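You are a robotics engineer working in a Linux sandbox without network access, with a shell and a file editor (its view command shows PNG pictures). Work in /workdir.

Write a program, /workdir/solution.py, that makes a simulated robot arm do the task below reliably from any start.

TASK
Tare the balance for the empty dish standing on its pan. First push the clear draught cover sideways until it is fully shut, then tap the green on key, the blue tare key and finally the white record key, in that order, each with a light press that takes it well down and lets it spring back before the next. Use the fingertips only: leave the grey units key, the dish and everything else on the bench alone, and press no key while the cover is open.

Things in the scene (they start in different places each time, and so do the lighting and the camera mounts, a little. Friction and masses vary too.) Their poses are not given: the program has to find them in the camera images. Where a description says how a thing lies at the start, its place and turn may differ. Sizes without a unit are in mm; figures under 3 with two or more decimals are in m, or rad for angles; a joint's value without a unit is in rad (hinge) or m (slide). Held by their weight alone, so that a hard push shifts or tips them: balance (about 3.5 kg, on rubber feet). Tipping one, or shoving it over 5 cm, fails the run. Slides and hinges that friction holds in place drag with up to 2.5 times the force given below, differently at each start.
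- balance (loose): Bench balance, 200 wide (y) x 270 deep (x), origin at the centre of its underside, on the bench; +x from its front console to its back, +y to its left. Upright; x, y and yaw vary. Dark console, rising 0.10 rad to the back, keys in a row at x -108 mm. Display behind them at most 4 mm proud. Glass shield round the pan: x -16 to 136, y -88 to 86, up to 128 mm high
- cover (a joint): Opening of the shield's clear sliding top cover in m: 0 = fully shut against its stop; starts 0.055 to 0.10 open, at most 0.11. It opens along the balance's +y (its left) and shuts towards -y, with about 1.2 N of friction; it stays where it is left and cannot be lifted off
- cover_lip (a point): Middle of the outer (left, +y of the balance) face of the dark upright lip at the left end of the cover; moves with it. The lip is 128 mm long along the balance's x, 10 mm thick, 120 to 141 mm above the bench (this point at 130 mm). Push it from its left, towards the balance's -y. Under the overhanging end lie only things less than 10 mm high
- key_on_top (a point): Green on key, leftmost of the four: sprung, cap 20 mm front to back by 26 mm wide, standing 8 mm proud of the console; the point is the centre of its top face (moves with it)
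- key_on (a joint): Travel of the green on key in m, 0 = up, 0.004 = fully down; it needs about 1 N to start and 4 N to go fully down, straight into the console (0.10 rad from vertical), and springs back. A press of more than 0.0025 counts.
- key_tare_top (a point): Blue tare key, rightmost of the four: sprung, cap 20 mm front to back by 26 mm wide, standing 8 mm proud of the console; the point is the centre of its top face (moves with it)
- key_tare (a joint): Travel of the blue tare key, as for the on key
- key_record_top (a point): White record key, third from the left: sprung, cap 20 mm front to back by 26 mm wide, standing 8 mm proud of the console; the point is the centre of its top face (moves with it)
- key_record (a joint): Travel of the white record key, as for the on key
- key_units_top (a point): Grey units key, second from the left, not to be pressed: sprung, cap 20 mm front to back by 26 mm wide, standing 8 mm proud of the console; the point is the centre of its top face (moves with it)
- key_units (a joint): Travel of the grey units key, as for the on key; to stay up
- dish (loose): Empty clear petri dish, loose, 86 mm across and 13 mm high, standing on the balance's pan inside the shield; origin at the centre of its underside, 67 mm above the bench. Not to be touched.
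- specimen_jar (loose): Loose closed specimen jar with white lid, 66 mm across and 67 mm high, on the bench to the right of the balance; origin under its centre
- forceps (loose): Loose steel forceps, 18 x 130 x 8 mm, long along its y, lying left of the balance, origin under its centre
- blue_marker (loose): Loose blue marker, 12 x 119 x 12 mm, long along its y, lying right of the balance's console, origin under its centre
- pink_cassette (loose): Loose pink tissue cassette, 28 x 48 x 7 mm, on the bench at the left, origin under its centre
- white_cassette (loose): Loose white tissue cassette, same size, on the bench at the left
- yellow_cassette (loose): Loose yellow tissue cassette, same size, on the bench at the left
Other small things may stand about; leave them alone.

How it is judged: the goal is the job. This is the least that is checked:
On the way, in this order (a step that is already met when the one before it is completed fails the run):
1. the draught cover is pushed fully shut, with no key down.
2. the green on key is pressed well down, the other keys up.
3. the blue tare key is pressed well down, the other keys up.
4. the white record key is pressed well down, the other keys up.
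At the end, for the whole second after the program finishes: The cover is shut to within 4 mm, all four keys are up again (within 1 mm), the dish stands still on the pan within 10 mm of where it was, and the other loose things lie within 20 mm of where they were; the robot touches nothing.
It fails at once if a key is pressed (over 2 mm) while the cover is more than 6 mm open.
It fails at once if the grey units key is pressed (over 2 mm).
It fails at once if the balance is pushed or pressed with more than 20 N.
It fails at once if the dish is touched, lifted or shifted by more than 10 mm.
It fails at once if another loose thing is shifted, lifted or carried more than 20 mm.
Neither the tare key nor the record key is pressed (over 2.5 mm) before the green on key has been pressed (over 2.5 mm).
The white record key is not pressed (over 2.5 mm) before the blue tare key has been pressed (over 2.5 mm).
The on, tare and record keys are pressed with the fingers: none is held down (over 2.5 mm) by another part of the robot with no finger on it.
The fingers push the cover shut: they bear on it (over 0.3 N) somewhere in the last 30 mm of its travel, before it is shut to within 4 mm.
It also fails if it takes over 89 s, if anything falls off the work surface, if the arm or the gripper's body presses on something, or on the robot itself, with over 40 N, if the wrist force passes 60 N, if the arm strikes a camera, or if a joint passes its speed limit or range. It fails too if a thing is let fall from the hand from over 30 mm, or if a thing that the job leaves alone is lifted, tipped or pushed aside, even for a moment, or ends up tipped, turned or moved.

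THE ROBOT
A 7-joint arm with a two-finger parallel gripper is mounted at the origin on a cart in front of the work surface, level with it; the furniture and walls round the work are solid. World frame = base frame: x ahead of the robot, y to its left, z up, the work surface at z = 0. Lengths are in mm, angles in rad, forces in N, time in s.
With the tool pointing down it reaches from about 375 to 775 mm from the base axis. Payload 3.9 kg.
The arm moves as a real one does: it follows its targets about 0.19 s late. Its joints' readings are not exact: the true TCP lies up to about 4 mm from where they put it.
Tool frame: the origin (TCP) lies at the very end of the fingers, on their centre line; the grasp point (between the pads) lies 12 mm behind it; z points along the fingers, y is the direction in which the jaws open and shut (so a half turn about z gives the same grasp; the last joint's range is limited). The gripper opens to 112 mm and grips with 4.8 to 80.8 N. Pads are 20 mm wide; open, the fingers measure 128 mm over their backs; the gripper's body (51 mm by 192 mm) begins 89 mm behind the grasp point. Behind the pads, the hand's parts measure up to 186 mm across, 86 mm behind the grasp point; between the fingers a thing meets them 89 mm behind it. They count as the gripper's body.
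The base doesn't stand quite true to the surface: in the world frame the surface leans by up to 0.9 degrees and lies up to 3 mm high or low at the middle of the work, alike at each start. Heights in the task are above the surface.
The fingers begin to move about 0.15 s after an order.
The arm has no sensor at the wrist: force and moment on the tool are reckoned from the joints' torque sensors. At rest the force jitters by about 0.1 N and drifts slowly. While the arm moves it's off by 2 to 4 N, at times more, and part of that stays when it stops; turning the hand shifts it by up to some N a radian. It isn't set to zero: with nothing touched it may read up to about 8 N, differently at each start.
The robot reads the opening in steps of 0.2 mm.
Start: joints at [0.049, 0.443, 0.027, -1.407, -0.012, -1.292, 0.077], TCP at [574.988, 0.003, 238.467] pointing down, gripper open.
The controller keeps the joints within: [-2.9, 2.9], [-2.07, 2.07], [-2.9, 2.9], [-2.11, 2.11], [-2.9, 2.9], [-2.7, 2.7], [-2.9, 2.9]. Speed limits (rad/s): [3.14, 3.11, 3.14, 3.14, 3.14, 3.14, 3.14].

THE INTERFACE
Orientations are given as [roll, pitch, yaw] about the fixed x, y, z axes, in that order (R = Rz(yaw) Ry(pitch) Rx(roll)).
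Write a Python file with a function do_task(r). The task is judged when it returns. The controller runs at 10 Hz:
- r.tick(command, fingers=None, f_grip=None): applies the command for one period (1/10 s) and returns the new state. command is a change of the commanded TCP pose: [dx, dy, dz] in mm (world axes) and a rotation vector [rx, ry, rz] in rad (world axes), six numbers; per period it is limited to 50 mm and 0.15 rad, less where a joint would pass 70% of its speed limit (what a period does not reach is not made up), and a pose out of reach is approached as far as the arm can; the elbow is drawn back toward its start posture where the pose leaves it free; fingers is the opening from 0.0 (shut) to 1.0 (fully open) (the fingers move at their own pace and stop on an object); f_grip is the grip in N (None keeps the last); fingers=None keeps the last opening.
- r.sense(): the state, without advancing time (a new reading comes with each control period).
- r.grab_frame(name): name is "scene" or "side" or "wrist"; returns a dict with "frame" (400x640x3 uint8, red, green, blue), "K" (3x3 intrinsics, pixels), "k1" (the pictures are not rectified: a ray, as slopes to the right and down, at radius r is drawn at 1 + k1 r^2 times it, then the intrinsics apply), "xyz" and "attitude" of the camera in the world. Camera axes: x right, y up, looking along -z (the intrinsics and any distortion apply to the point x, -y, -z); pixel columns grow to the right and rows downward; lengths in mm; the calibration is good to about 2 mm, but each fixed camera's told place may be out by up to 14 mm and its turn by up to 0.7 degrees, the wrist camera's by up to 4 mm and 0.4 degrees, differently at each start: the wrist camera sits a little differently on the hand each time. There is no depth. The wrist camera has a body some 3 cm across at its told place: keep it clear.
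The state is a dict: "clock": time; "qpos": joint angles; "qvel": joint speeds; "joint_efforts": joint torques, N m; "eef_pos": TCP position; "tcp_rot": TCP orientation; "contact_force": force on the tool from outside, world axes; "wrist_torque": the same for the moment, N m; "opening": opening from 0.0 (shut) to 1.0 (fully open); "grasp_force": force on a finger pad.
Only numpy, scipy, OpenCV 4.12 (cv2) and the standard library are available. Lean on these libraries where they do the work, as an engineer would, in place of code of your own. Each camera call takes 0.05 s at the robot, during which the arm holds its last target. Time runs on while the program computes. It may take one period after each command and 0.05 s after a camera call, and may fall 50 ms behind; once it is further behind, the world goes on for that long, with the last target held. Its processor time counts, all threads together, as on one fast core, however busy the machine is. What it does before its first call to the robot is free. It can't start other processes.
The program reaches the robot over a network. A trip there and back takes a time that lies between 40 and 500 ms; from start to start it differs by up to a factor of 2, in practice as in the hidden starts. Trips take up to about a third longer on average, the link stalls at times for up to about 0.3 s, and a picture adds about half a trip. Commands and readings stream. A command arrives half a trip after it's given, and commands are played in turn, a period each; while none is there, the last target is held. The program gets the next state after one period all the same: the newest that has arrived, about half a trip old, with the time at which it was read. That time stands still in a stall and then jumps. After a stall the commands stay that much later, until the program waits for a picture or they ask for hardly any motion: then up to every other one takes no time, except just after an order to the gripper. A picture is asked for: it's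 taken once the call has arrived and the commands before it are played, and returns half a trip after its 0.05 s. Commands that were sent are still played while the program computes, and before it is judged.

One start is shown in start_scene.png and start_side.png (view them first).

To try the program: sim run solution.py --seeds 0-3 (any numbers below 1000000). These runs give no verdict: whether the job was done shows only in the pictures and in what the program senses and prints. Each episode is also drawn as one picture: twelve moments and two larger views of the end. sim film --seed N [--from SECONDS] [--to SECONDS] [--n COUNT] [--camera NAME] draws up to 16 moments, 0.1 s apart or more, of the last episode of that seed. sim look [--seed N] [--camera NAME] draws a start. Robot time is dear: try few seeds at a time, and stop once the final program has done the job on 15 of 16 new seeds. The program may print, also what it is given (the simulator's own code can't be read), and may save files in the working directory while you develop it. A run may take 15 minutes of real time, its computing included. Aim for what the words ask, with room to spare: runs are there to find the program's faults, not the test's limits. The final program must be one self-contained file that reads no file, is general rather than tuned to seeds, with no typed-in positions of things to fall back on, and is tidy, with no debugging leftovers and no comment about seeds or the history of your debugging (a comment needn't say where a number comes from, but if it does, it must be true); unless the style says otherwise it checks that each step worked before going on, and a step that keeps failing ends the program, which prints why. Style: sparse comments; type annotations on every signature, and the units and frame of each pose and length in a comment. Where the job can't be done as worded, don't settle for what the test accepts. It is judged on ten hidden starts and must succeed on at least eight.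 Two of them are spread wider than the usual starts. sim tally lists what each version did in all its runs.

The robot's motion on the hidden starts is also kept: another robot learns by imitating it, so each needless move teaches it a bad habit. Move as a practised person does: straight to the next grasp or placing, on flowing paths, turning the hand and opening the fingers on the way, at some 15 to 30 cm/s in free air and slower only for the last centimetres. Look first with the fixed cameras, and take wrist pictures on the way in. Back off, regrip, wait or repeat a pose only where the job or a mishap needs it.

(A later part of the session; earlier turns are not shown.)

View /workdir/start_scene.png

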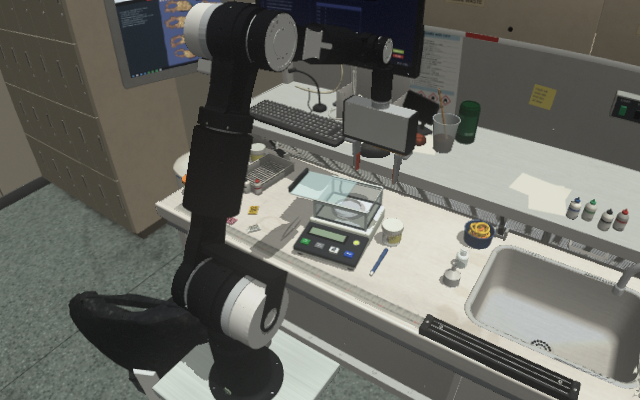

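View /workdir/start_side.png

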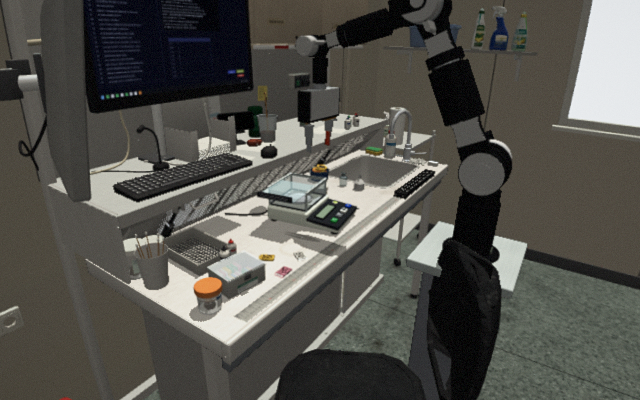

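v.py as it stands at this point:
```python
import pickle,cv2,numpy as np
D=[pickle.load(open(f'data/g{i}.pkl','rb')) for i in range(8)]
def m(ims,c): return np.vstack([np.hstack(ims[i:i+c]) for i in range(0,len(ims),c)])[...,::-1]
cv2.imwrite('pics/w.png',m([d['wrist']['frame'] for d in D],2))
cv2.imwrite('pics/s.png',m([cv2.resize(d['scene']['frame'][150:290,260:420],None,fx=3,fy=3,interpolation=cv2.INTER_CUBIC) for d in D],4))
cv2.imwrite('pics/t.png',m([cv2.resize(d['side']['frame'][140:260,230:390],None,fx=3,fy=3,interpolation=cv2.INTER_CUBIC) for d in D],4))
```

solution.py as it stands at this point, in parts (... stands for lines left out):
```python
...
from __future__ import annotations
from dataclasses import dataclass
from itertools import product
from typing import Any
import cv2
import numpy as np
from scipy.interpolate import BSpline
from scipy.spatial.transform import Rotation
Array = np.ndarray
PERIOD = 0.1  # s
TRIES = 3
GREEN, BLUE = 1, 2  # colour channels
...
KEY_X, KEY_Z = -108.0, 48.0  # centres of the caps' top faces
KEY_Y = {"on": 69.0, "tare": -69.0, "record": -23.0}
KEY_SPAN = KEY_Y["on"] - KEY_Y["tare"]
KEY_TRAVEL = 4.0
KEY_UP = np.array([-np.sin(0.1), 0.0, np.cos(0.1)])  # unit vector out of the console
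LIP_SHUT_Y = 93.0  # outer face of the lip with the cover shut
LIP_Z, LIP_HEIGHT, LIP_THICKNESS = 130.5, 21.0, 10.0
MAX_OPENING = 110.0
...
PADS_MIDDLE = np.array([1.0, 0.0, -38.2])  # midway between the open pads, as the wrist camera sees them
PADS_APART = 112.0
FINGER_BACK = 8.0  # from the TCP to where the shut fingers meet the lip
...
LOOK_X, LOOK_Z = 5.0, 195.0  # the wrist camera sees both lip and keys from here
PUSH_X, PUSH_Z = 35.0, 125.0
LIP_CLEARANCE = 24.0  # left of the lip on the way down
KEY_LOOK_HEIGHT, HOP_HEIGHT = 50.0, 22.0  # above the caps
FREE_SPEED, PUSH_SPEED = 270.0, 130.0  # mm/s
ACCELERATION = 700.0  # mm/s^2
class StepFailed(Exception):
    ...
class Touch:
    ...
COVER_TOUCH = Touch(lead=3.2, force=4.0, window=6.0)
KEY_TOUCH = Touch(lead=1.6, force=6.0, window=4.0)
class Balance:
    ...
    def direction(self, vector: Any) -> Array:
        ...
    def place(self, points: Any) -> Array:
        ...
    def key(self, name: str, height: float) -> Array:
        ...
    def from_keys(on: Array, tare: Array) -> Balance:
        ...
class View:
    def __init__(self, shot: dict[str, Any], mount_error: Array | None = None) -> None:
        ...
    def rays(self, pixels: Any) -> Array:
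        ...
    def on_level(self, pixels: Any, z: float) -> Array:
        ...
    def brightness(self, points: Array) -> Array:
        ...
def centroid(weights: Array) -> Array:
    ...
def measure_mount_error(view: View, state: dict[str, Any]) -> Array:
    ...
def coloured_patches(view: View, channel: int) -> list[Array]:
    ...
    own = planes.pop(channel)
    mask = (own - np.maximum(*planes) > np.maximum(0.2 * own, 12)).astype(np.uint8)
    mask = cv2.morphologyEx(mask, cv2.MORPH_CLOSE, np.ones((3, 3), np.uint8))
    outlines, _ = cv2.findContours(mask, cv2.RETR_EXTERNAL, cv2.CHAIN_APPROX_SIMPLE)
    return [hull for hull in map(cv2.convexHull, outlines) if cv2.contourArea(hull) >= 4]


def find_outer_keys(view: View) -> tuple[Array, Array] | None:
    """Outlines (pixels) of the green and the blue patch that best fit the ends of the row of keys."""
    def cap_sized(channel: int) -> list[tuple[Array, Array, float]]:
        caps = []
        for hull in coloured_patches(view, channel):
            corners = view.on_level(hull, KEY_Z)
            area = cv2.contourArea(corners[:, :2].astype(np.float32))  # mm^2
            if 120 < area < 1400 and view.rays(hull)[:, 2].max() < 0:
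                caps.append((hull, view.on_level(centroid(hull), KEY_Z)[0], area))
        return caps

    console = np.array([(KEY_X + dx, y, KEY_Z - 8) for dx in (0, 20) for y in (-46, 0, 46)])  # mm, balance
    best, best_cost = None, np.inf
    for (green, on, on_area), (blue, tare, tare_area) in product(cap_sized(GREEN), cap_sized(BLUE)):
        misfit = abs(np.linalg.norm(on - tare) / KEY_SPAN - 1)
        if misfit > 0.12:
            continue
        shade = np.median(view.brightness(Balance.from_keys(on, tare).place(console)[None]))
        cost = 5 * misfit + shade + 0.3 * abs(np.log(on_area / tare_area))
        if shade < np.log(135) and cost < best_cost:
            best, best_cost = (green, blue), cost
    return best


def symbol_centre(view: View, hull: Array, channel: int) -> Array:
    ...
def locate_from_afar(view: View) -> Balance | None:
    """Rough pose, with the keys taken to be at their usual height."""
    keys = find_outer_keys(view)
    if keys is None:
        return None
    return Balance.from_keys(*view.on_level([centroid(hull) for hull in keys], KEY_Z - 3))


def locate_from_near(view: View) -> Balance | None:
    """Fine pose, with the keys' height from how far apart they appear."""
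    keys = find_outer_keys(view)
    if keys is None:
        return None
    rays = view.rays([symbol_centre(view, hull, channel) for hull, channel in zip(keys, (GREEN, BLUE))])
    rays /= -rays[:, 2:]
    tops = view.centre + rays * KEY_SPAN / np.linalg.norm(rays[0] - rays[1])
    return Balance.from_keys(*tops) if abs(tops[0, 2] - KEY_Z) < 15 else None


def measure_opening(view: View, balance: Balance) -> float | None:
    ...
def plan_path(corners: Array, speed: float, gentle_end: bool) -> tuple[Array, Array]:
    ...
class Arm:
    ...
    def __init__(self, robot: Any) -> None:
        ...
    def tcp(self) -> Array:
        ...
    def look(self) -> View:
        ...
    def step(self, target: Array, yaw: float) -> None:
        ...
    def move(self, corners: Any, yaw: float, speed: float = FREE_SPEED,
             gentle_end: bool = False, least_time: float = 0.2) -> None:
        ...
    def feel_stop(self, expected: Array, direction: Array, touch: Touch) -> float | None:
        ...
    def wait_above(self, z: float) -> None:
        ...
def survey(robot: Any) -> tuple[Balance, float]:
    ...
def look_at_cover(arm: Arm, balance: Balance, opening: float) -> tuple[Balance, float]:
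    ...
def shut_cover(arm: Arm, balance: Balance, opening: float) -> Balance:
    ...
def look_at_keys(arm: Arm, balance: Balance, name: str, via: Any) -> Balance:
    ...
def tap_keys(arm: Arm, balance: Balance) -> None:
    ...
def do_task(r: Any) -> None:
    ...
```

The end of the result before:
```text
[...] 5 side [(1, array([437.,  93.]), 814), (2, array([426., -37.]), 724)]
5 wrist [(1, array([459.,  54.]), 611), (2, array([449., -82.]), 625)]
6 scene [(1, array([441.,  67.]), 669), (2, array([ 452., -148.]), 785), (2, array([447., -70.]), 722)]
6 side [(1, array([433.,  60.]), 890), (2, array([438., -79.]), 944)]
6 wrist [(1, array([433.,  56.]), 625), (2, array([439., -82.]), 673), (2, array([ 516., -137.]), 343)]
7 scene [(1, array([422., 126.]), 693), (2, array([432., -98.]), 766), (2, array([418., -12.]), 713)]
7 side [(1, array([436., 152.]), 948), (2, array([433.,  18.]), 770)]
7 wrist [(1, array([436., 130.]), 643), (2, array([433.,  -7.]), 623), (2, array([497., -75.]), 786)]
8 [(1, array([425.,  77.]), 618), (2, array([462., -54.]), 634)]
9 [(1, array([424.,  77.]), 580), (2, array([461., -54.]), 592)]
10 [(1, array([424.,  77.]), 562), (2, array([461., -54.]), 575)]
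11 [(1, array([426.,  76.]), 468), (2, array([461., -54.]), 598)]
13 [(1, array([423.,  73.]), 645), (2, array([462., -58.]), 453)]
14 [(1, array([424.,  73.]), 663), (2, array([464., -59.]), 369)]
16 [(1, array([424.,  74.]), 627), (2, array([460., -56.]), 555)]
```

```bash
cd /workdir; python3 - <<'E'
s=open('solution.py').read()
s=s.replace('def find_outer_keys(view: View) ->','def find_outer_keys(view: View, least_area: float) ->')
s=s.replace('''    """Outlines (pixels) of the green and the blue patch that best fit the ends of the row of keys."""''','''    """Outlines (pixels) of the green and blue patches, over `least_area` mm^2, that best fit the row's ends."""''')
s=s.replace('120 < area < 1400','least_area < area < 2000')
s=s.replace('''usual height."""
    keys = find_outer_keys(view)''','''usual height."""
    keys = find_outer_keys(view, least_area=250)''')
s=s.replace('''apart they appear."""
    keys = find_outer_keys(view)''','''apart they appear; both caps must be in full view."""
    keys = find_outer_keys(view, least_area=480)''')
open('solution.py','w').write(s)
E
cat > wrap.txt <<'E'

_inner = do_task
def do_task(r):
    import pickle,sys,zlib
    log=[];pics=[]
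    class P:
        def sense(self): return r.sense()
        def tick(self,c,**k):
            s=r.tick(c,**k);f=sys._getframe(2)
            log.append((f.f_code.co_name,np.array(c),s));return s
        def grab_frame(self,n):
            f=r.grab_frame(n);pics.append((n,f,len(log)));return f
    s0=r.sense()
    try: _inner(P())
    finally:
        t=r.sense()['clock']
        for _ in range(3): r.tick([0]*6)
        end={n:r.grab_frame(n) for n in('wrist','scene')}
        name='%08x'%zlib.crc32(np.array(pics[0][1]['xyz']).tobytes())
        pickle.dump((s0,log,pics,end),open(f'/workdir/data/r_{name}.pkl','wb'));print('LOG',name,'t',t)
E
cat > show.py <<'E'
import pickle,sys,numpy as np,cv2
from solution import *
np.set_printoptions(precision=1,suppress=True,linewidth=160,floatmode='fixed')
ims=[]
for name in sys.argv[2:]:
    s0,log,pics,end=pickle.load(open(f'data/r_{name}.pkl','rb'))
    W=[p for p in pics if p[0]=='wrist'];me=measure_mount_error(View(W[0][1]),s0)
    Bs=[locate_from_near(View(p[1],me)) for p in W[1:]];b=[x for x in Bs if x][-1];R=b.direction(np.eye(3))
    print(name,'mount',me,[x and (x.origin,round(x.yaw,3)) for x in Bs],'open',Bs[0] and measure_opening(View(W[1][1],me),Bs[0]),'q4min %.3f'%min(s['qpos'][3] for _,_,s in log))
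    ims+= [p[1]['frame'] for p in W[1:3]]+[end['wrist']['frame']]
    c=np.array(s0['eef_pos'])
    for i,(t,d,s) in enumerate(log):
        c=c+d[:3]
        if sys.argv[1]=='all' or (sys.argv[1]=='touch' and any(l[0]=='feel_stop' for l in log[max(0,i-4):i+3])):
            print(f"{t[:4]} {s['clock']:.2f}",R@(c-b.origin),R@(s['eef_pos']-b.origin),R@s['contact_force'])
    # force peaks per touch
    F=np.array([R@s['contact_force'] for _,_,s in log]);P=np.array([R@(s['eef_pos']-b.origin) for _,_,s in log])
    st=[i for i in range(1,len(log)) if log[i][0]=='feel_stop' and log[i-1][0]!='feel_stop']
    out=[]
    for k,i in enumerate(st):
        j=i
        while log[j][0]=='feel_stop': j+=1
        ax=1 if P[i,2]>100 else 2;base=np.median(F[i-5:i,ax]);m=i+np.argmax(F[i:j+6,ax])
        out.append(f"[{(j-i)/10:.1f}s {F[m,ax]-base:.1f}N at {P[m]}]")
    print('  ',*out)
cv2.imwrite('pics/w.png',np.vstack([np.hstack(ims[i:i+3]) for i in range(0,len(ims),3)])[...,::-1])
E
cat solution.py wrap.txt > dev.py; sim run dev.py --seeds 1-2 | tee run.txt; python3 show.py all $(grep LOG run.txt | awk '{print $2}')
```

View /workdir/pics/w.png

```text
seed 1: ran (16.3 s)
  peaks (forces smoothed over 0.04 s; joint_speed as a share of its limit): {'wrist_N': 15.06, 'joint_speed': 0.21}
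  printed:
    cover shut: stop felt -0.1 mm past its expected place
    on key pressed: stop felt +1.2 mm past its expected place
    tare key pressed: stop felt -0.6 mm past its expected place
    record key pressed: stop felt +0.0 mm past its expected place
    LOG 98a61d23 t 14.025
seed 2: ran (17.18 s)
  peaks (forces smoothed over 0.04 s; joint_speed as a share of its limit): {'wrist_N': 13.65, 'joint_speed': 0.22}
  printed:
    cover shut: stop felt -0.5 mm past its expected place
    on key pressed: stop felt +2.6 mm past its expected place
    tare key pressed: stop felt -1.2 mm past its expected place
    record key pressed: stop felt +0.4 mm past its expected place
    LOG 74135603 t 14.7917
seed 1 drawn, picture: /workdir/pics/film_11_1.png
seed 2 drawn, picture: /workdir/pics/film_11_2.png
2 run
98a61d23 mount [ 3.0 -1.4  0.2] [(array([547.8,  36.0,   0.9]), 0.273), (array([546.6,  37.3,   1.1]), 0.277)] open 70.0 q4min -2.037
move 0.86 [ 16.7 -40.2 236.1] [ 16.8 -43.5 236.8] [-1.2 -2.6 -0.7]
move 0.95 [ 16.2 -30.4 234.4] [ 16.8 -43.5 236.7] [-1.1 -2.7 -0.7]
move 1.05 [ 15.5 -14.1 231.4] [ 16.8 -43.5 236.8] [-1.1 -2.7 -0.7]
move 1.15 [ 14.5   8.7 227.2] [ 16.4 -42.0 236.0] [-0.5 -3.0 -0.5]
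move 1.25 [ 13.4  34.5 222.4] [ 15.6 -34.6 233.3] [-0.1 -3.0  0.2]
move 1.35 [ 12.2  60.4 217.7] [ 15.4 -20.0 231.2] [-0.7 -3.8  0.0]
move 1.45 [ 11.1  86.2 213.0] [ 15.2   0.1 228.4] [-0.0 -2.6 -1.0]
move 1.55 [  9.9 112.0 208.2] [ 14.5  23.9 224.7] [ 1.3 -1.5 -0.6]
move 1.65 [  8.8 137.9 203.5] [ 13.5  49.0 220.3] [-0.3 -2.2 -0.4]
move 1.75 [  7.8 160.7 199.3] [ 12.4  74.5 215.7] [-0.7 -2.4 -0.9]
move 1.85 [  7.0 177.0 196.3] [ 11.2 100.3 211.0] [-0.1 -1.6 -1.1]
move 1.95 [  6.6 186.8 194.5] [ 10.0 125.8 206.4] [ 1.0 -1.4 -0.5]
move 2.05 [  6.5 190.0 193.9] [  8.9 149.1 203.1] [ 0.9 -1.5 -1.6]
move 2.44 [  8.2 189.6 191.4] [  7.1 188.5 196.8] [ 0.8  0.6 -1.1]
move 2.53 [ 13.3 188.5 183.6] [  6.9 189.2 195.7] [ 0.0  0.1 -1.6]
move 2.64 [ 19.5 187.1 173.1] [  7.0 189.6 194.8] [ 0.2  0.1 -1.1]
move 2.74 [ 25.1 186.0 162.2] [  7.8 190.3 192.1] [-0.4 -0.1 -1.6]
move 2.83 [ 29.7 185.4 150.8] [  9.8 190.8 186.3] [-0.0  0.6 -0.9]
move 2.95 [ 32.9 185.1 138.9] [ 15.5 189.5 176.0] [-1.3 -0.8 -0.1]
move 3.04 [ 35.6 182.9 128.4] [ 21.1 188.4 166.9] [ 1.5 -0.7  0.2]
move 3.14 [ 36.4 178.6 124.8] [ 26.4 187.7 156.2] [ 1.6  0.4 -0.7]
move 3.24 [ 36.4 170.2 124.8] [ 31.2 187.0 145.5] [ 1.1 -1.0 -1.6]
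move 3.34 [ 36.4 158.0 124.8] [ 35.5 186.1 136.4] [-0.6 -0.1 -1.2]
move 3.43 [ 36.3 145.7 124.8] [ 37.6 182.7 130.7] [ 0.8  0.2 -0.4]
move 3.53 [ 36.3 133.4 124.8] [ 37.7 174.9 127.6] [ 2.8  0.6 -2.4]
move 3.64 [ 36.2 121.1 124.8] [ 37.8 163.5 126.6] [0.9 1.4 1.3]
move 3.74 [ 36.2 110.7 124.8] [ 37.7 152.3 125.9] [1.3 3.1 1.2]
move 3.84 [ 36.2 104.8 124.8] [ 37.5 139.8 125.4] [0.7 3.3 1.7]
move 3.94 [ 36.2 101.8 124.8] [ 37.3 127.4 125.3] [2.6 1.8 4.1]
move 4.04 [ 36.2 100.2 124.8] [ 37.2 116.5 125.3] [1.6 2.7 1.5]
feel 4.14 [ 36.2 100.2 124.8] [ 37.0 108.6 125.4] [3.5 2.1 0.4]
feel 4.22 [ 36.2 100.2 124.8] [ 36.8 104.6 125.4] [ 3.2  1.2 -1.3]
feel 4.34 [ 36.2 100.2 124.8] [ 36.5 101.7 125.4] [ 2.4  2.4 -1.7]
feel 4.44 [ 36.2  99.2 124.8] [ 36.3 100.7 125.5] [ 2.3  2.2 -2.5]
feel 4.54 [ 36.2  98.1 124.8] [ 36.1 100.2 125.5] [ 2.0  1.9 -2.9]
feel 4.64 [ 36.2  97.0 124.8] [ 36.0  99.5 125.5] [ 1.8  1.7 -1.7]
feel 4.74 [ 36.2  96.3 124.8] [ 35.8  99.4 125.2] [2.3 4.6 3.0]
feel 4.84 [ 36.2  96.2 124.8] [ 35.8  99.4 125.2] [0.6 6.3 4.8]
feel 4.95 [ 36.2  96.1 124.8] [ 35.8  99.3 125.2] [-0.2  7.7  5.7]
move 5.04 [ 35.4  99.2 124.8] [ 35.9  99.3 125.2] [-0.8  9.1  6.6]
move 5.14 [ 29.9 106.2 124.8] [ 35.8  99.3 125.2] [-1.0 10.4  7.4]
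move 5.25 [ 16.9 111.6 124.8] [ 35.8  99.2 125.2] [-0.3 12.1  7.8]
move 5.34 [ -3.5 113.6 124.8] [ 35.8  99.3 125.2] [1.9 6.9 5.1]
move 5.42 [-27.2 111.8 124.1] [ 32.6  99.8 123.5] [ 0.9 -1.9 -0.1]
move 5.54 [-51.2 105.0 120.3] [ 19.7 103.5 120.7] [ 2.8 -1.6 -1.3]
move 5.64 [-73.5  94.5 114.0] [  3.9 107.3 121.1] [ 0.4 -1.0 -0.8]
move 5.74 [-91.0  83.6 107.3] [-16.3 107.6 121.0] [ 0.9 -1.1  1.1]
move 5.85 [-102.8   75.0  102.0] [-40.5 102.9 118.8] [-0.1 -1.6 -0.7]
move 5.92 [-109.7   69.6   98.7] [-57.2  97.7 115.7] [-0.1  0.8 -0.4]
move 6.04 [-111.9   67.8   97.6] [-79.8  89.0 109.3] [ 1.5 -1.7 -0.4]
move 6.42 [-111.7   67.8   94.4] [-110.6   68.8   97.9] [-0.7  0.0 -0.8]
move 6.53 [-111.0   68.1   85.1] [-111.2   68.2   97.9] [ 0.3 -0.6 -1.0]
move 6.62 [-109.8   68.5   69.8] [-111.1   68.0   97.7] [ 0.9 -0.5 -0.5]
move 6.72 [-108.8   68.8   57.4] [-109.9   67.8   96.7] [ 0.7 -0.8  0.2]
move 6.83 [-108.2   68.9   50.2] [-108.5   67.5   90.3] [1.2 0.2 0.4]
move 6.92 [-107.8   68.9   46.1] [-108.4   67.6   77.5] [ 2.6 -1.3 -1.0]
move 7.03 [-107.6   69.0   44.0] [-108.4   67.6   64.8] [ 1.9 -2.3 -0.4]
feel 7.12 [-107.6   69.0   44.0] [-108.3   67.5   55.6] [-0.5 -2.3 -0.3]
feel 7.22 [-107.6   69.0   44.0] [-108.0   67.3   50.4] [-0.0 -1.7 -0.5]
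feel 7.33 [-107.6   69.0   44.0] [-107.7   67.1   46.8] [-0.8 -1.9  1.0]
feel 7.42 [-107.6   69.0   44.0] [-107.5   67.3   45.6] [-1.6 -3.8  2.0]
feel 7.52 [-107.6   69.0   44.0] [-107.4   67.6   45.3] [-1.9 -3.3  2.7]
feel 7.62 [-107.6   69.0   43.7] [-107.3   68.1   45.1] [-1.0 -3.5  2.3]
feel 7.73 [-107.5   69.0   43.4] [-107.3   68.4   44.9] [-0.0 -4.0  2.8]
feel 7.83 [-107.5   69.0   43.2] [-107.4   68.6   44.7] [ 0.4 -3.8  3.3]
feel 7.92 [-107.5   69.0   43.1] [-107.4   68.7   44.4] [ 0.7 -4.5  3.2]
feel 8.03 [-107.5   69.0   42.8] [-107.4   68.7   44.1] [ 1.8 -4.6  3.8]
feel 8.12 [-107.5   69.0   42.5] [-107.5   68.8   43.8] [ 2.0 -4.6  4.5]
feel 8.22 [-107.4   69.0   42.2] [-107.6   68.9   43.6] [ 2.7 -3.8  4.7]
feel 8.32 [-107.4   69.0   42.0] [-107.7   68.9   43.4] [ 2.5 -4.1  4.7]
feel 8.43 [-107.4   69.0   41.8] [-107.7   68.9   43.0] [ 2.7 -3.8  4.8]
feel 8.51 [-107.3   69.0   41.5] [-107.7   68.9   42.8] [ 3.2 -3.7  6.1]
move 8.62 [-107.7   68.7   44.6] [-107.6   68.9   42.7] [ 2.2 -3.2  8.7]
move 8.72 [-108.5   65.3   53.1] [-107.6   68.9   42.6] [ 1.9 -2.9 10.5]
move 8.82 [-109.3   54.8   61.4] [-107.5   68.9   42.6] [ 1.2 -2.7 10.5]
move 8.92 [-109.9   36.3   67.1] [-107.6   68.8   42.7] [ 1.5 -0.4  6.7]
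move 9.03 [-110.2   11.5   69.7] [-109.4   67.9   46.7] [ 1.4  0.1 -0.2]
move 9.12 [-110.2  -14.2   69.8] [-110.9   62.4   53.1] [-0.6 -1.6 -0.3]
move 9.22 [-110.1  -37.7   69.2] [-109.8   46.4   61.7] [1.6 0.5 0.0]
move 9.32 [-110.0  -54.9   67.8] [-109.4   25.5   66.4] [ 0.5  0.9 -0.1]
move 9.42 [-109.8  -65.6   65.7] [-108.4    3.5   70.4] [ 0.7 -1.3 -1.1]
move 9.53 [-109.5  -69.0   62.8] [-107.7  -22.1   72.3] [ 0.8 -0.1 -0.1]
move 9.62 [-108.8  -69.0   56.1] [-107.9  -41.8   71.6] [ 1.2 -1.8  0.8]
move 9.72 [-108.1  -69.0   48.9] [-108.2  -56.1   69.8] [ 1.0 -1.2  0.7]
move 9.82 [-107.7  -69.0   44.8] [-109.7  -64.1   66.4] [-0.2 -1.7 -0.1]
move 9.93 [-107.5  -69.0   42.8] [-110.3  -68.0   60.8] [-1.0 -1.1 -0.9]
feel 10.03 [-107.5  -69.0   42.8] [-108.7  -70.3   54.7] [-0.1 -1.8 -0.9]
feel 10.12 [-107.5  -69.0   42.8] [-106.5  -70.4   49.7] [ 0.6 -1.8  0.1]
feel 10.22 [-107.5  -69.0   42.8] [-105.6  -70.3   46.5] [ 1.8 -3.5  0.6]
feel 10.32 [-107.5  -69.0   42.8] [-105.5  -70.3   45.1] [ 2.4 -3.6  2.7]
feel 10.43 [-107.5  -69.0   42.8] [-105.5  -70.2   44.6] [ 3.3 -4.3  3.2]
feel 10.53 [-107.5  -69.0   42.8] [-105.6  -70.2   44.4] [ 4.3 -4.3  3.5]
feel 10.62 [-107.5  -69.0   42.6] [-105.9  -69.9   44.2] [ 5.1 -4.9  3.1]
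feel 10.72 [-107.4  -69.0   42.4] [-106.1  -69.7   43.9] [ 4.8 -4.5  3.5]
feel 10.83 [-107.4  -69.0   42.2] [-106.3  -69.5   43.7] [ 5.7 -5.4  4.0]
feel 10.93 [-107.4  -69.0   42.0] [-106.3  -69.6   43.7] [ 6.4 -5.1  5.2]
feel 11.02 [-107.4  -69.0   42.0] [-106.3  -69.6   43.6] [ 6.7 -4.6  6.5]
feel 11.12 [-107.4  -69.0   41.9] [-106.3  -69.6   43.5] [ 6.3 -4.0  7.8]
move 11.22 [-107.7  -69.0   44.9] [-106.3  -69.7   43.5] [ 6.0 -3.8  9.1]
move 11.32 [-108.6  -67.7   53.9] [-106.3  -69.7   43.4] [ 5.9 -3.7  9.6]
move 11.43 [-109.6  -62.3   64.0] [-106.3  -69.7   43.4] [ 6.0 -3.5  9.7]
move 11.53 [-110.1  -53.0   69.1] [-106.3  -69.6   43.5] [ 7.5 -4.4  8.5]
move 11.63 [-110.2  -38.6   69.7] [-110.1  -67.8   46.8] [ 2.1 -3.7 -0.5]
move 11.72 [-110.0  -27.2   67.6] [-111.8  -63.7   53.5] [-0.0 -2.4 -2.0]
move 11.82 [-109.6  -23.1   63.6] [-109.4  -55.0   62.8] [-0.4 -2.7 -0.3]
move 11.92 [-108.8  -23.0   56.2] [-109.2  -45.3   67.1] [ 1.3 -2.3 -1.0]
move 12.03 [-108.1  -23.0   49.3] [-110.6  -32.9   67.8] [ 1.1 -2.2 -0.2]
move 12.12 [-107.7  -23.0   45.3] [-109.9  -26.0   65.9] [ 0.8 -1.6 -0.7]
move 12.22 [-107.5  -23.0   43.4] [-107.8  -24.4   63.0] [ 0.3 -0.4  0.6]
feel 12.32 [-107.5  -23.0   43.4] [-107.6  -24.7   56.6] [ 0.4 -2.3  0.3]
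feel 12.43 [-107.5  -23.0   43.4] [-108.1  -25.0   50.5] [ 0.1 -1.3  0.8]
feel 12.53 [-107.5  -23.0   43.4] [-108.2  -25.3   46.7] [0.6 0.1 3.0]
feel 12.62 [-107.5  -23.0   43.4] [-108.0  -25.1   45.3] [-0.6 -2.3  3.9]
feel 12.73 [-107.5  -23.0   43.4] [-107.7  -24.5   44.7] [-1.3 -2.6  4.8]
feel 12.83 [-107.5  -23.0   43.2] [-107.3  -23.8   44.5] [-1.2 -3.1  4.3]
feel 12.93 [-107.5  -23.0   42.9] [-107.2  -23.4   44.4] [-1.0 -2.8  4.0]
feel 13.03 [-107.5  -23.0   42.7] [-107.1  -23.2   44.2] [-1.1 -3.2  4.4]
feel 13.12 [-107.5  -23.0   42.6] [-107.0  -23.1   44.1] [-1.1 -3.3  4.4]
feel 13.22 [-107.4  -23.0   42.4] [-106.9  -23.0   43.9] [-1.5 -3.6  4.7]
feel 13.32 [-107.4  -23.0   42.2] [-106.8  -22.8   43.6] [-0.9 -3.5  4.6]
feel 13.43 [-107.4  -23.0   41.9] [-106.8  -22.8   43.4] [-0.6 -4.0  6.9]
move 13.53 [-107.7  -23.0   45.0] [-106.8  -22.8   43.3] [-0.8 -3.8  8.3]
move 13.62 [-108.6  -23.0   54.4] [-106.8  -22.8   43.2] [-1.1 -3.8  9.8]
move 13.72 [-110.2  -23.0   69.9] [-106.8  -22.8   43.2] [-1.2 -3.8 10.2]
move 13.82 [-111.8  -23.0   85.4] [-106.8  -22.8   43.3] [ 1.3 -4.4  8.5]
move 13.93 [-112.7  -23.0   94.7] [-109.9  -21.5   46.7] [ 1.4 -1.1 -1.5]
move 14.03 [-113.0  -23.0   97.8] [-113.0  -19.6   58.1] [ 0.4 -1.2 -1.6]
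   [0.9s 9.4N at [ 35.8  99.2 125.2]] [1.5s 10.9N at [-107.6   68.9   42.6]] [1.2s 9.8N at [-106.3  -69.7   43.4]] [1.2s 10.5N at [-106.8  -22.8   43.2]]
74135603 mount [-0.2 -2.3 -1.5] [(array([529.8, -69.6,   3.9]), -0.079), (array([528.4, -69.1,   2.9]), -0.073)] open 84.0 q4min -2.045
move 0.99 [ 40.2  75.5 234.0] [ 41.0  72.4 234.9] [-0.1  0.1 -2.5]
move 1.10 [ 37.7  84.9 231.3] [ 41.0  72.3 234.9] [-0.1  0.0 -2.4]
move 1.18 [ 33.5 100.5 226.8] [ 41.1  72.3 234.9] [-0.1 -0.0 -2.4]
move 1.29 [ 27.7 122.4 220.6] [ 41.0  72.6 234.9] [ 0.1 -0.7 -2.4]
move 1.39 [ 21.2 147.1 213.5] [ 40.1  77.4 233.2] [ 1.1 -0.7 -2.1]
move 1.49 [ 14.6 171.7 206.4] [ 37.1  88.3 228.9] [ 0.5 -2.4 -3.4]
move 1.58 [  8.8 193.6 200.2] [ 33.1 103.1 224.4] [-0.3 -2.3 -1.7]
move 1.69 [  4.6 209.2 195.7] [ 27.4 125.1 218.3] [-1.1 -1.5 -2.5]
move 1.79 [  2.1 218.6 193.0] [ 21.2 148.2 212.2] [-0.9 -1.6 -3.1]
move 1.88 [  1.3 221.7 192.1] [ 15.6 170.0 207.7] [ 0.1 -0.6 -2.5]
move 2.34 [  3.3 220.1 190.0] [  2.1 220.0 194.5] [-1.5 -0.4 -1.3]
move 2.44 [  9.4 215.3 183.7] [  2.0 220.6 193.6] [-0.8 -0.9 -1.6]
move 2.54 [ 16.8 209.7 175.0] [  1.9 220.9 193.1] [-0.7 -0.5 -2.6]
move 2.65 [ 23.7 204.9 165.5] [  2.3 221.1 191.8] [-0.2 -1.0 -1.8]
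move 2.73 [ 29.6 201.4 154.9] [  3.2 221.3 189.0] [ 0.8 -0.4 -0.3]
move 2.84 [ 33.5 200.4 142.9] [  7.6 217.6 181.0] [-0.9 -1.0 -3.4]
move 2.95 [ 36.4 198.8 131.3] [ 15.7 212.3 172.3] [-0.1 -0.5 -3.9]
move 3.04 [ 37.7 194.6 126.2] [ 22.5 207.8 163.8] [-0.3 -2.4 -2.3]
move 3.14 [ 37.7 186.9 126.0] [ 28.5 204.4 153.4] [ 1.0 -0.5 -2.9]
move 3.23 [ 37.6 174.4 126.0] [ 33.9 202.3 144.1] [ 0.3 -1.6 -2.1]
move 3.35 [ 37.5 161.7 126.0] [ 38.2 198.9 134.4] [ 2.2 -0.8 -2.1]
move 3.42 [ 37.4 149.0 126.0] [ 38.5 194.6 130.2] [ 1.8 -1.0 -2.9]
move 3.53 [ 37.3 136.3 126.0] [ 38.6 185.1 127.1] [ 0.6 -1.7 -1.7]
move 3.64 [ 37.3 123.6 126.0] [ 38.6 173.1 124.3] [0.5 2.6 2.0]
move 3.75 [ 37.2 112.6 126.0] [ 38.3 160.0 123.8] [-0.2  3.1 -0.6]
move 3.84 [ 37.1 106.2 126.0] [ 38.1 148.2 124.4] [ 1.2  4.0 -3.6]
move 3.93 [ 37.1 103.1 126.0] [ 37.6 136.5 125.0] [ 1.4  3.0 -4.3]
move 4.04 [ 37.1 101.4 126.0] [ 37.3 123.3 125.7] [ 2.6  1.3 -5.3]
feel 4.14 [ 37.1 101.4 126.0] [ 37.2 113.5 126.2] [ 0.8  1.0 -4.2]
feel 4.24 [ 37.1 101.4 126.0] [ 37.2 107.2 126.4] [-0.4  2.5 -3.9]
feel 4.34 [ 37.1 101.4 126.0] [ 37.2 103.8 126.4] [ 1.7  2.6 -4.2]
feel 4.43 [ 37.1 100.6 126.0] [ 37.2 102.4 126.5] [ 2.1  3.1 -3.5]
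feel 4.53 [ 37.1  99.6 126.0] [ 37.2 101.9 126.5] [ 1.8  3.6 -3.3]
feel 4.65 [ 37.1  98.7 126.0] [ 37.2 101.7 126.5] [ 1.9  3.5 -3.1]
feel 4.74 [ 37.1  98.5 126.0] [ 37.2 101.4 126.6] [ 1.8  3.7 -3.0]
feel 4.84 [ 37.1  98.2 126.0] [ 37.2 101.0 126.6] [ 1.6  5.7 -3.5]
feel 4.94 [ 37.1  97.8 126.0] [ 37.2 100.9 126.6] [ 1.5  8.0 -1.8]
move 5.04 [ 36.3 100.8 126.0] [ 37.3 100.9 126.6] [ 1.4  9.3 -2.6]
move 5.14 [ 30.7 107.7 126.0] [ 37.2 100.9 126.6] [ 1.4 10.0 -2.3]
move 5.25 [ 17.5 113.0 126.0] [ 37.2 100.9 126.6] [ 1.4 10.3 -2.3]
move 5.32 [ -2.9 114.9 126.0] [ 37.2 100.9 126.6] [ 1.9 10.4 -2.4]
move 5.43 [-26.6 113.1 125.3] [ 36.6 101.2 126.7] [ 4.5  2.1 -0.3]
move 5.55 [-50.6 106.4 121.5] [ 26.8 103.4 126.3] [ 0.9 -1.4 -1.9]
move 5.62 [-72.7  95.9 115.2] [ 18.0 106.1 126.2] [ 0.9 -0.7 -2.3]
move 5.74 [-90.2  85.0 108.5] [ -4.7 108.9 126.2] [ 1.0 -1.1 -1.9]
move 5.82 [-102.0   76.5  103.2] [-20.9 107.6 125.5] [-0.2 -0.8 -1.5]
move 5.92 [-108.8   71.2   99.9] [-45.3 101.7 122.2] [-1.3 -0.4 -1.9]
move 6.03 [-111.1   69.4   98.8] [-68.0  92.0 116.6] [ 0.2 -0.5 -3.0]
move 6.49 [-110.9   69.3   95.6] [-109.4   70.3  100.2] [-0.8 -1.7 -3.6]
move 6.59 [-110.4   69.3   86.0] [-110.1   69.8   99.6] [-0.8 -1.4 -3.2]
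move 6.69 [-109.5   69.1   70.4] [-110.4   69.6   99.3] [-0.8 -1.4 -3.2]
move 6.80 [-108.7   69.0   57.6] [-109.6   69.6   98.7] [ 0.3 -1.5 -3.3]
move 6.89 [-108.1   69.0   50.2] [-108.3   69.8   95.1] [ 0.5 -0.4 -1.0]
move 6.99 [-107.8   69.0   46.1] [-107.8   69.7   83.9] [-0.1 -0.8 -1.0]
move 7.08 [-107.6   69.0   44.0] [-107.9   69.5   72.5] [-0.7 -1.9 -4.2]
feel 7.17 [-107.6   69.0   44.0] [-107.9   69.2   61.1] [-1.3  0.1 -1.8]
feel 7.29 [-107.6   69.0   44.0] [-107.7   69.0   52.0] [-1.7 -1.1 -2.3]
feel 7.38 [-107.6   69.0   44.0] [-107.5   68.9   48.2] [-0.9  0.9 -2.8]
feel 7.49 [-107.6   69.0   44.0] [-107.3   68.7   45.8] [-1.4  0.9 -1.8]
feel 7.58 [-107.6   69.0   44.0] [-107.2   68.6   45.3] [-1.8  1.1 -1.4]
feel 7.68 [-107.5   69.0   43.6] [-107.1   68.4   45.1] [-1.8  1.0 -1.5]
feel 7.78 [-107.5   69.0   43.4] [-107.1   68.1   44.9] [-1.7  1.6 -1.6]
feel 7.88 [-107.5   69.0   43.3] [-107.1   67.8   44.8] [-1.2  1.5 -1.7]
feel 7.98 [-107.5   69.0   43.1] [-107.1   67.5   44.6] [-0.7  1.2 -1.1]
feel 8.09 [-107.5   69.0   42.9] [-107.1   67.5   44.3] [-0.2  0.5 -0.4]
feel 8.18 [-107.4   69.0   42.6] [-107.2   67.6   44.1] [ 0.2 -1.1 -0.3]
feel 8.29 [-107.4   69.0   42.4] [-107.2   67.7   43.8] [ 0.4 -1.8 -0.2]
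feel 8.39 [-107.4   69.0   42.2] [-107.4   68.0   43.6] [ 0.7 -2.4 -0.1]
feel 8.49 [-107.4   69.0   42.0] [-107.6   68.3   43.4] [ 1.1 -2.6 -0.0]
feel 8.57 [-107.4   69.0   41.8] [-107.6   68.4   43.2] [ 0.7 -3.4 -0.3]
feel 8.69 [-107.3   69.0   41.6] [-107.6   68.6   42.9] [ 0.5 -3.5  0.2]
feel 8.79 [-107.3   69.0   41.3] [-107.6   68.6   42.7] [ 1.1 -4.3  0.1]
feel 8.88 [-107.3   69.0   41.1] [-107.6   68.6   42.5] [ 1.3 -4.3  0.4]
feel 8.98 [-107.3   69.0   40.9] [-107.6   68.7   42.2] [ 1.6 -4.2  0.5]
feel 9.08 [-107.2   69.0   40.6] [-107.6   68.7   42.0] [ 1.4 -4.1  0.6]
feel 9.19 [-107.2   69.0   40.4] [-107.6   68.7   41.7] [ 1.3 -4.8  0.9]
feel 9.30 [-107.2   69.0   40.1] [-107.6   68.7   41.5] [ 1.2 -5.0  2.4]
feel 9.38 [-107.2   69.0   39.9] [-107.5   68.7   41.4] [ 0.7 -4.8  4.4]
move 9.49 [-107.5   68.8   43.2] [-107.5   68.6   41.3] [ 0.4 -4.9  6.9]
move 9.58 [-108.4   65.4   52.0] [-107.5   68.6   41.2] [-0.0 -4.8  9.3]
move 9.62 [-109.3   55.0   60.8] [-107.5   68.6   41.1] [-0.2 -4.7 10.2]
move 9.79 [-109.9   36.3   67.0] [-107.4   68.6   41.2] [-2.5 -3.4  8.8]
move 9.89 [-110.2   11.2   69.7] [-107.7   68.4   42.6] [ 1.6 -0.9 -1.5]
move 9.99 [-110.2  -14.9   69.8] [-109.8   66.8   48.2] [ 0.4 -0.8 -3.6]
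move 10.07 [-110.1  -38.6   69.1] [-110.5   59.6   55.0] [ 0.2  0.5 -4.6]
move 10.19 [-110.0  -55.7   67.7] [-109.5   40.2   63.5] [ 0.4 -0.6 -2.9]
move 10.27 [-109.7  -66.1   65.5] [-109.2   23.6   66.6] [ 0.5  0.2 -4.0]
move 10.38 [-109.4  -69.0   62.4] [-108.9   -5.0   69.0] [-0.5 -0.4 -2.5]
move 10.50 [-108.7  -69.0   55.0] [-107.8  -31.2   71.2] [-1.3 -1.6 -3.4]
move 10.59 [-107.9  -69.0   47.6] [-107.5  -47.5   71.0] [ 0.6 -1.8 -2.7]
move 10.69 [-107.5  -69.0   43.4] [-108.6  -59.0   68.9] [ 1.9 -0.0 -1.9]
move 10.79 [-107.3  -69.0   41.4] [-109.4  -65.1   64.4] [-0.0 -1.3 -2.4]
feel 10.89 [-107.3  -69.0   41.4] [-107.6  -68.4   58.3] [ 0.4 -2.2 -3.2]
feel 10.99 [-107.3  -69.0   41.4] [-105.7  -70.5   52.2] [ 1.3 -3.1 -2.8]
feel 11.09 [-107.3  -69.0   41.4] [-105.9  -70.5   47.0] [ 0.9 -1.5 -1.4]
feel 11.19 [-107.3  -69.0   41.4] [-105.6  -70.4   44.3] [ 1.4 -3.3  0.8]
feel 11.28 [-107.3  -69.0   41.4] [-105.6  -70.4   43.4] [ 1.6 -3.6  2.6]
feel 11.39 [-107.3  -69.0   41.4] [-105.7  -70.0   43.0] [ 1.6 -4.5  2.6]
feel 11.48 [-107.3  -69.0   41.2] [-105.8  -69.9   42.8] [ 1.9 -5.5  4.5]
move 11.58 [-107.6  -68.9   44.3] [-105.8  -69.9   42.8] [ 1.9 -5.4  4.6]
move 11.68 [-108.5  -67.7   53.4] [-105.8  -69.9   42.8] [ 1.6 -5.5  4.9]
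move 11.78 [-109.6  -62.2   63.9] [-105.8  -69.9   42.8] [ 1.9 -5.4  5.0]
move 11.89 [-110.1  -52.9   69.1] [-105.8  -69.9   42.8] [ 1.8 -5.4  4.9]
move 11.99 [-110.2  -38.4   69.6] [-106.7  -69.5   43.3] [ 4.6 -2.0  2.2]
move 12.09 [-109.9  -27.0   67.5] [-111.7  -66.5   48.5] [-0.8 -1.9 -4.1]
move 12.18 [-109.5  -23.0   63.4] [-112.9  -60.4   56.4] [ 0.4 -0.0 -2.7]
move 12.29 [-108.8  -23.0   55.7] [-111.3  -51.7   64.6] [ 0.7 -1.6 -2.3]
move 12.38 [-108.0  -23.0   48.6] [-108.5  -41.4   68.3] [-0.4 -1.3 -1.4]
move 12.49 [-107.6  -23.0   44.6] [-107.8  -30.4   68.5] [-0.1 -1.1 -3.3]
move 12.57 [-107.4  -23.0   42.6] [-107.7  -26.0   67.1] [-0.3 -0.7 -2.6]
feel 12.69 [-107.4  -23.0   42.6] [-106.8  -25.0   60.9] [-0.2 -2.3 -1.2]
feel 12.79 [-107.4  -23.0   42.6] [-107.4  -25.7   53.6] [-0.8 -1.2 -2.8]
feel 12.89 [-107.4  -23.0   42.6] [-107.7  -25.1   48.1] [-0.8 -1.3 -2.9]
feel 12.99 [-107.4  -23.0   42.6] [-107.4  -24.1   45.1] [-0.6 -3.2 -0.2]
feel 13.09 [-107.4  -23.0   42.6] [-107.2  -23.6   44.2] [-0.6 -3.7 -0.1]
feel 13.19 [-107.4  -23.0   42.5] [-107.1  -23.1   43.8] [-1.3 -4.2  0.3]
feel 13.29 [-107.4  -23.0   42.2] [-107.0  -22.8   43.7] [-1.2 -4.0  0.8]
feel 13.38 [-107.4  -23.0   42.0] [-106.9  -22.6   43.5] [-1.3 -4.6  0.8]
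feel 13.49 [-107.4  -23.0   41.9] [-106.9  -22.4   43.4] [-1.5 -4.8  1.0]
feel 13.59 [-107.4  -23.0   41.8] [-106.9  -22.4   43.3] [-1.7 -4.5  0.9]
feel 13.69 [-107.3  -23.0   41.6] [-106.8  -22.5   43.0] [-0.8 -3.1  0.9]
feel 13.78 [-107.3  -23.0   41.3] [-106.8  -22.5   42.8] [-0.7 -2.3  0.6]
feel 13.89 [-107.3  -23.0   41.1] [-106.8  -22.5   42.5] [ 0.2 -1.8  0.9]
feel 13.99 [-107.3  -23.0   40.9] [-106.8  -22.6   42.4] [ 0.2 -0.8  2.1]
feel 14.08 [-107.3  -23.0   40.8] [-106.8  -22.6   42.4] [-0.2 -0.5  3.6]
move 14.19 [-107.6  -23.0   43.9] [-106.8  -22.6   42.2] [-0.3 -0.2  5.9]
move 14.29 [-108.5  -23.0   53.4] [-106.8  -22.6   42.2] [-0.8  0.0  7.5]
move 14.39 [-110.1  -23.0   69.3] [-106.8  -22.6   42.1] [-0.9  0.3  9.3]
move 14.49 [-111.7  -23.0   85.1] [-106.8  -22.6   42.1] [-0.9  0.3  9.3]
move 14.58 [-112.7  -23.0   94.6] [-107.0  -22.6   42.5] [ 4.8 -0.7  0.6]
move 14.69 [-113.0  -23.0   97.7] [-112.2  -21.3   48.6] [-0.1 -1.5 -5.3]
wait 14.79 [-113.0  -23.0   97.7] [-113.6  -21.5   62.1] [-1.3 -1.2 -3.9]
   [0.9s 7.4N at [ 37.2 100.9 126.6]] [2.3s 13.3N at [-107.5   68.6   41.1]] [0.7s 7.5N at [-105.8  -69.9   42.8]] [1.5s 11.9N at [-106.8  -22.6   42.1]]
```

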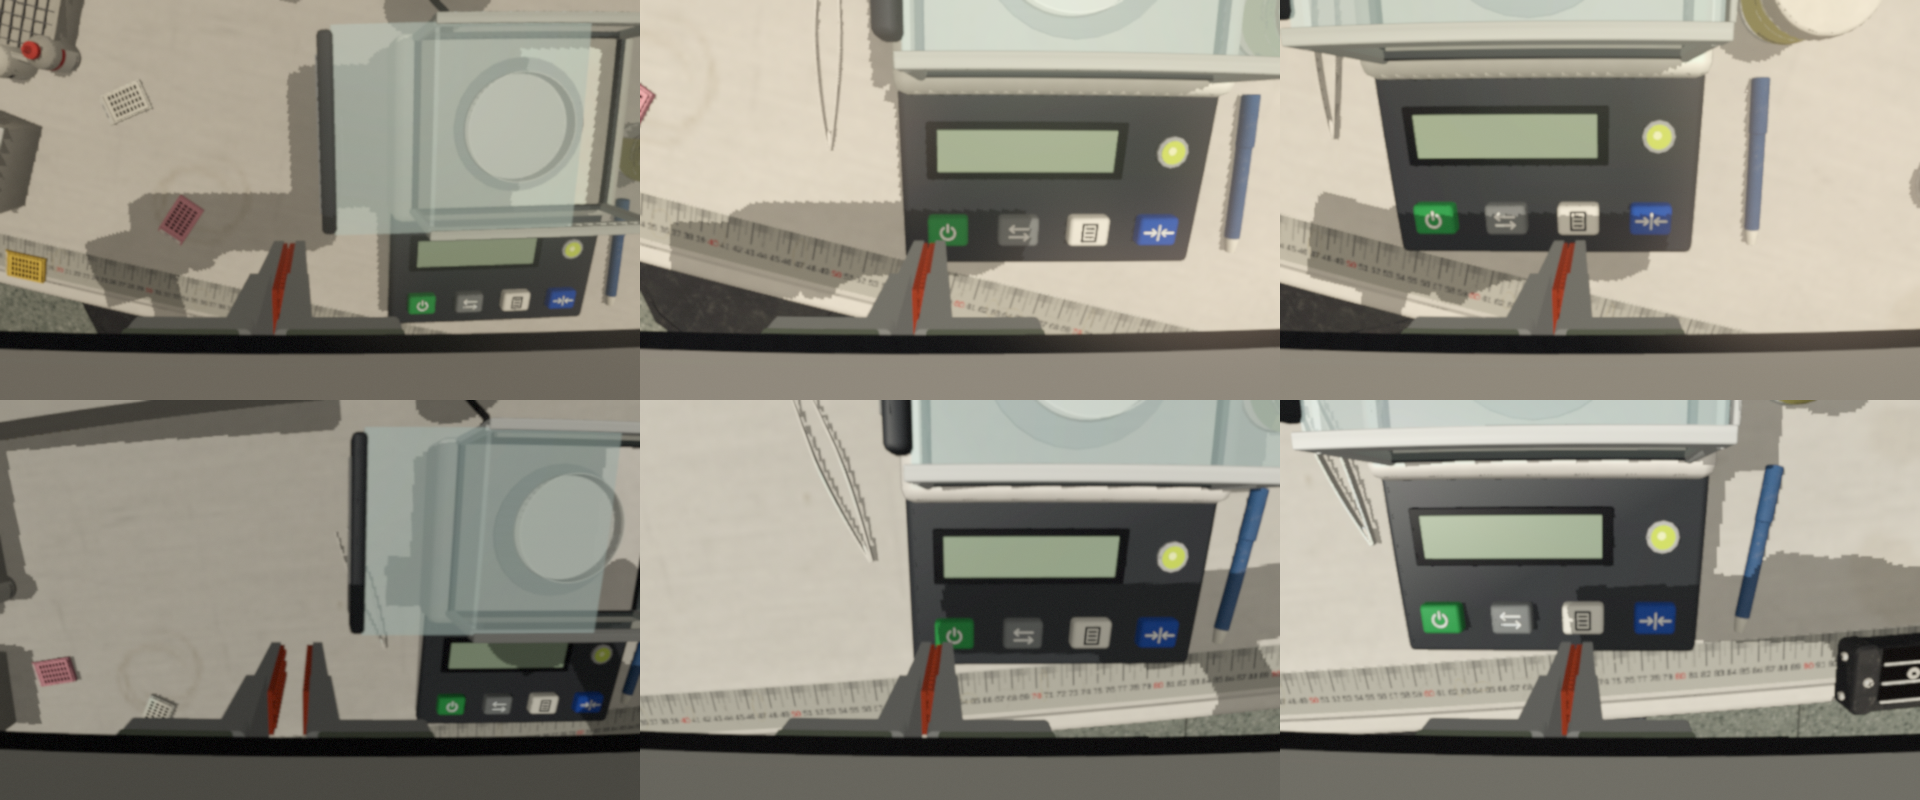

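```bash
cd /workdir; cat > k.py <<'E'
import pickle,glob,numpy as np
from scipy.optimize import least_squares
S=[s for f in glob.glob('data/r_*') for _,_,s in pickle.load(open(f,'rb'))[1]]
r=np.array([np.hypot(*s['eef_pos'][:2]) for s in S]);z=np.array([s['eef_pos'][2] for s in S]);q=np.array([s['qpos'] for s in S])
from scipy.spatial.transform import Rotation as R
ax=np.array([R.from_euler('xyz',s['tcp_rot']).as_matrix()[:,2] for s in S]);P=np.array([s['eef_pos'] for s in S])
def res(p):
    h,a,b,L=p
    def rot(c,t): return R.from_euler(c,t).as_matrix()
    R3=rot('z',q[:,0])@rot('y',q[:,1])@rot('z',q[:,2]);R4=R3@rot('y',-q[:,3])
    return (np.array([0,0,h])+a*R3[:,:,2]+b*R4[:,:,2]+L*ax-P).ravel()
o=least_squares(res,[300,400,400,350]);print(o.x,np.abs(o.fun).max())
h,a,b,L=o.x
for zz in (42,70,100):
    d2=a*a+b*b+2*a*b*np.cos(2.11);print(zz,np.sqrt(d2-(zz+L-h)**2))
i=np.argsort(q[:,3])[::25][:10];print(np.c_[r,z,q[:,3]][i])
E
python3 k.py; for s in 10 11 12 13 14 15 16 17 18 19 20 21; do sim look --seed $s --camera wrist; done | awk '{print $2}' > l.txt; python3 -c "
import cv2,numpy as np
I=[cv2.resize(cv2.imread(l.strip()),None,fx=.75,fy=.75) for l in open('l.txt')]
cv2.imwrite('pics/w.png',np.vstack([np.hstack(I[i:i+4]) for i in range(0,12,4)]))"
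```

View /workdir/pics/w.png

```text
[-193.86568742  391.92445811  423.2279885  -209.98506587] 39.5861164751037
42 402.1449702038337
70 399.3585635153305
100 394.1502568305452
[[426.62337776  47.97137632  -2.0447033 ]
 [426.04504582  45.55033613  -2.04194131]
 [428.54424473  45.34111551  -2.03205816]
 [421.69061403  64.98656974  -2.02271798]
 [438.23939583  47.19194973  -2.00636786]
 [450.0631004   45.6026048   -1.97989957]
 [467.05042472  44.52618941  -1.93486862]
 [572.54732136 126.50053955  -1.58209816]
 [577.70602054 131.79221754  -1.57022034]
 [549.74468118 216.79453303  -1.53051947]]
```

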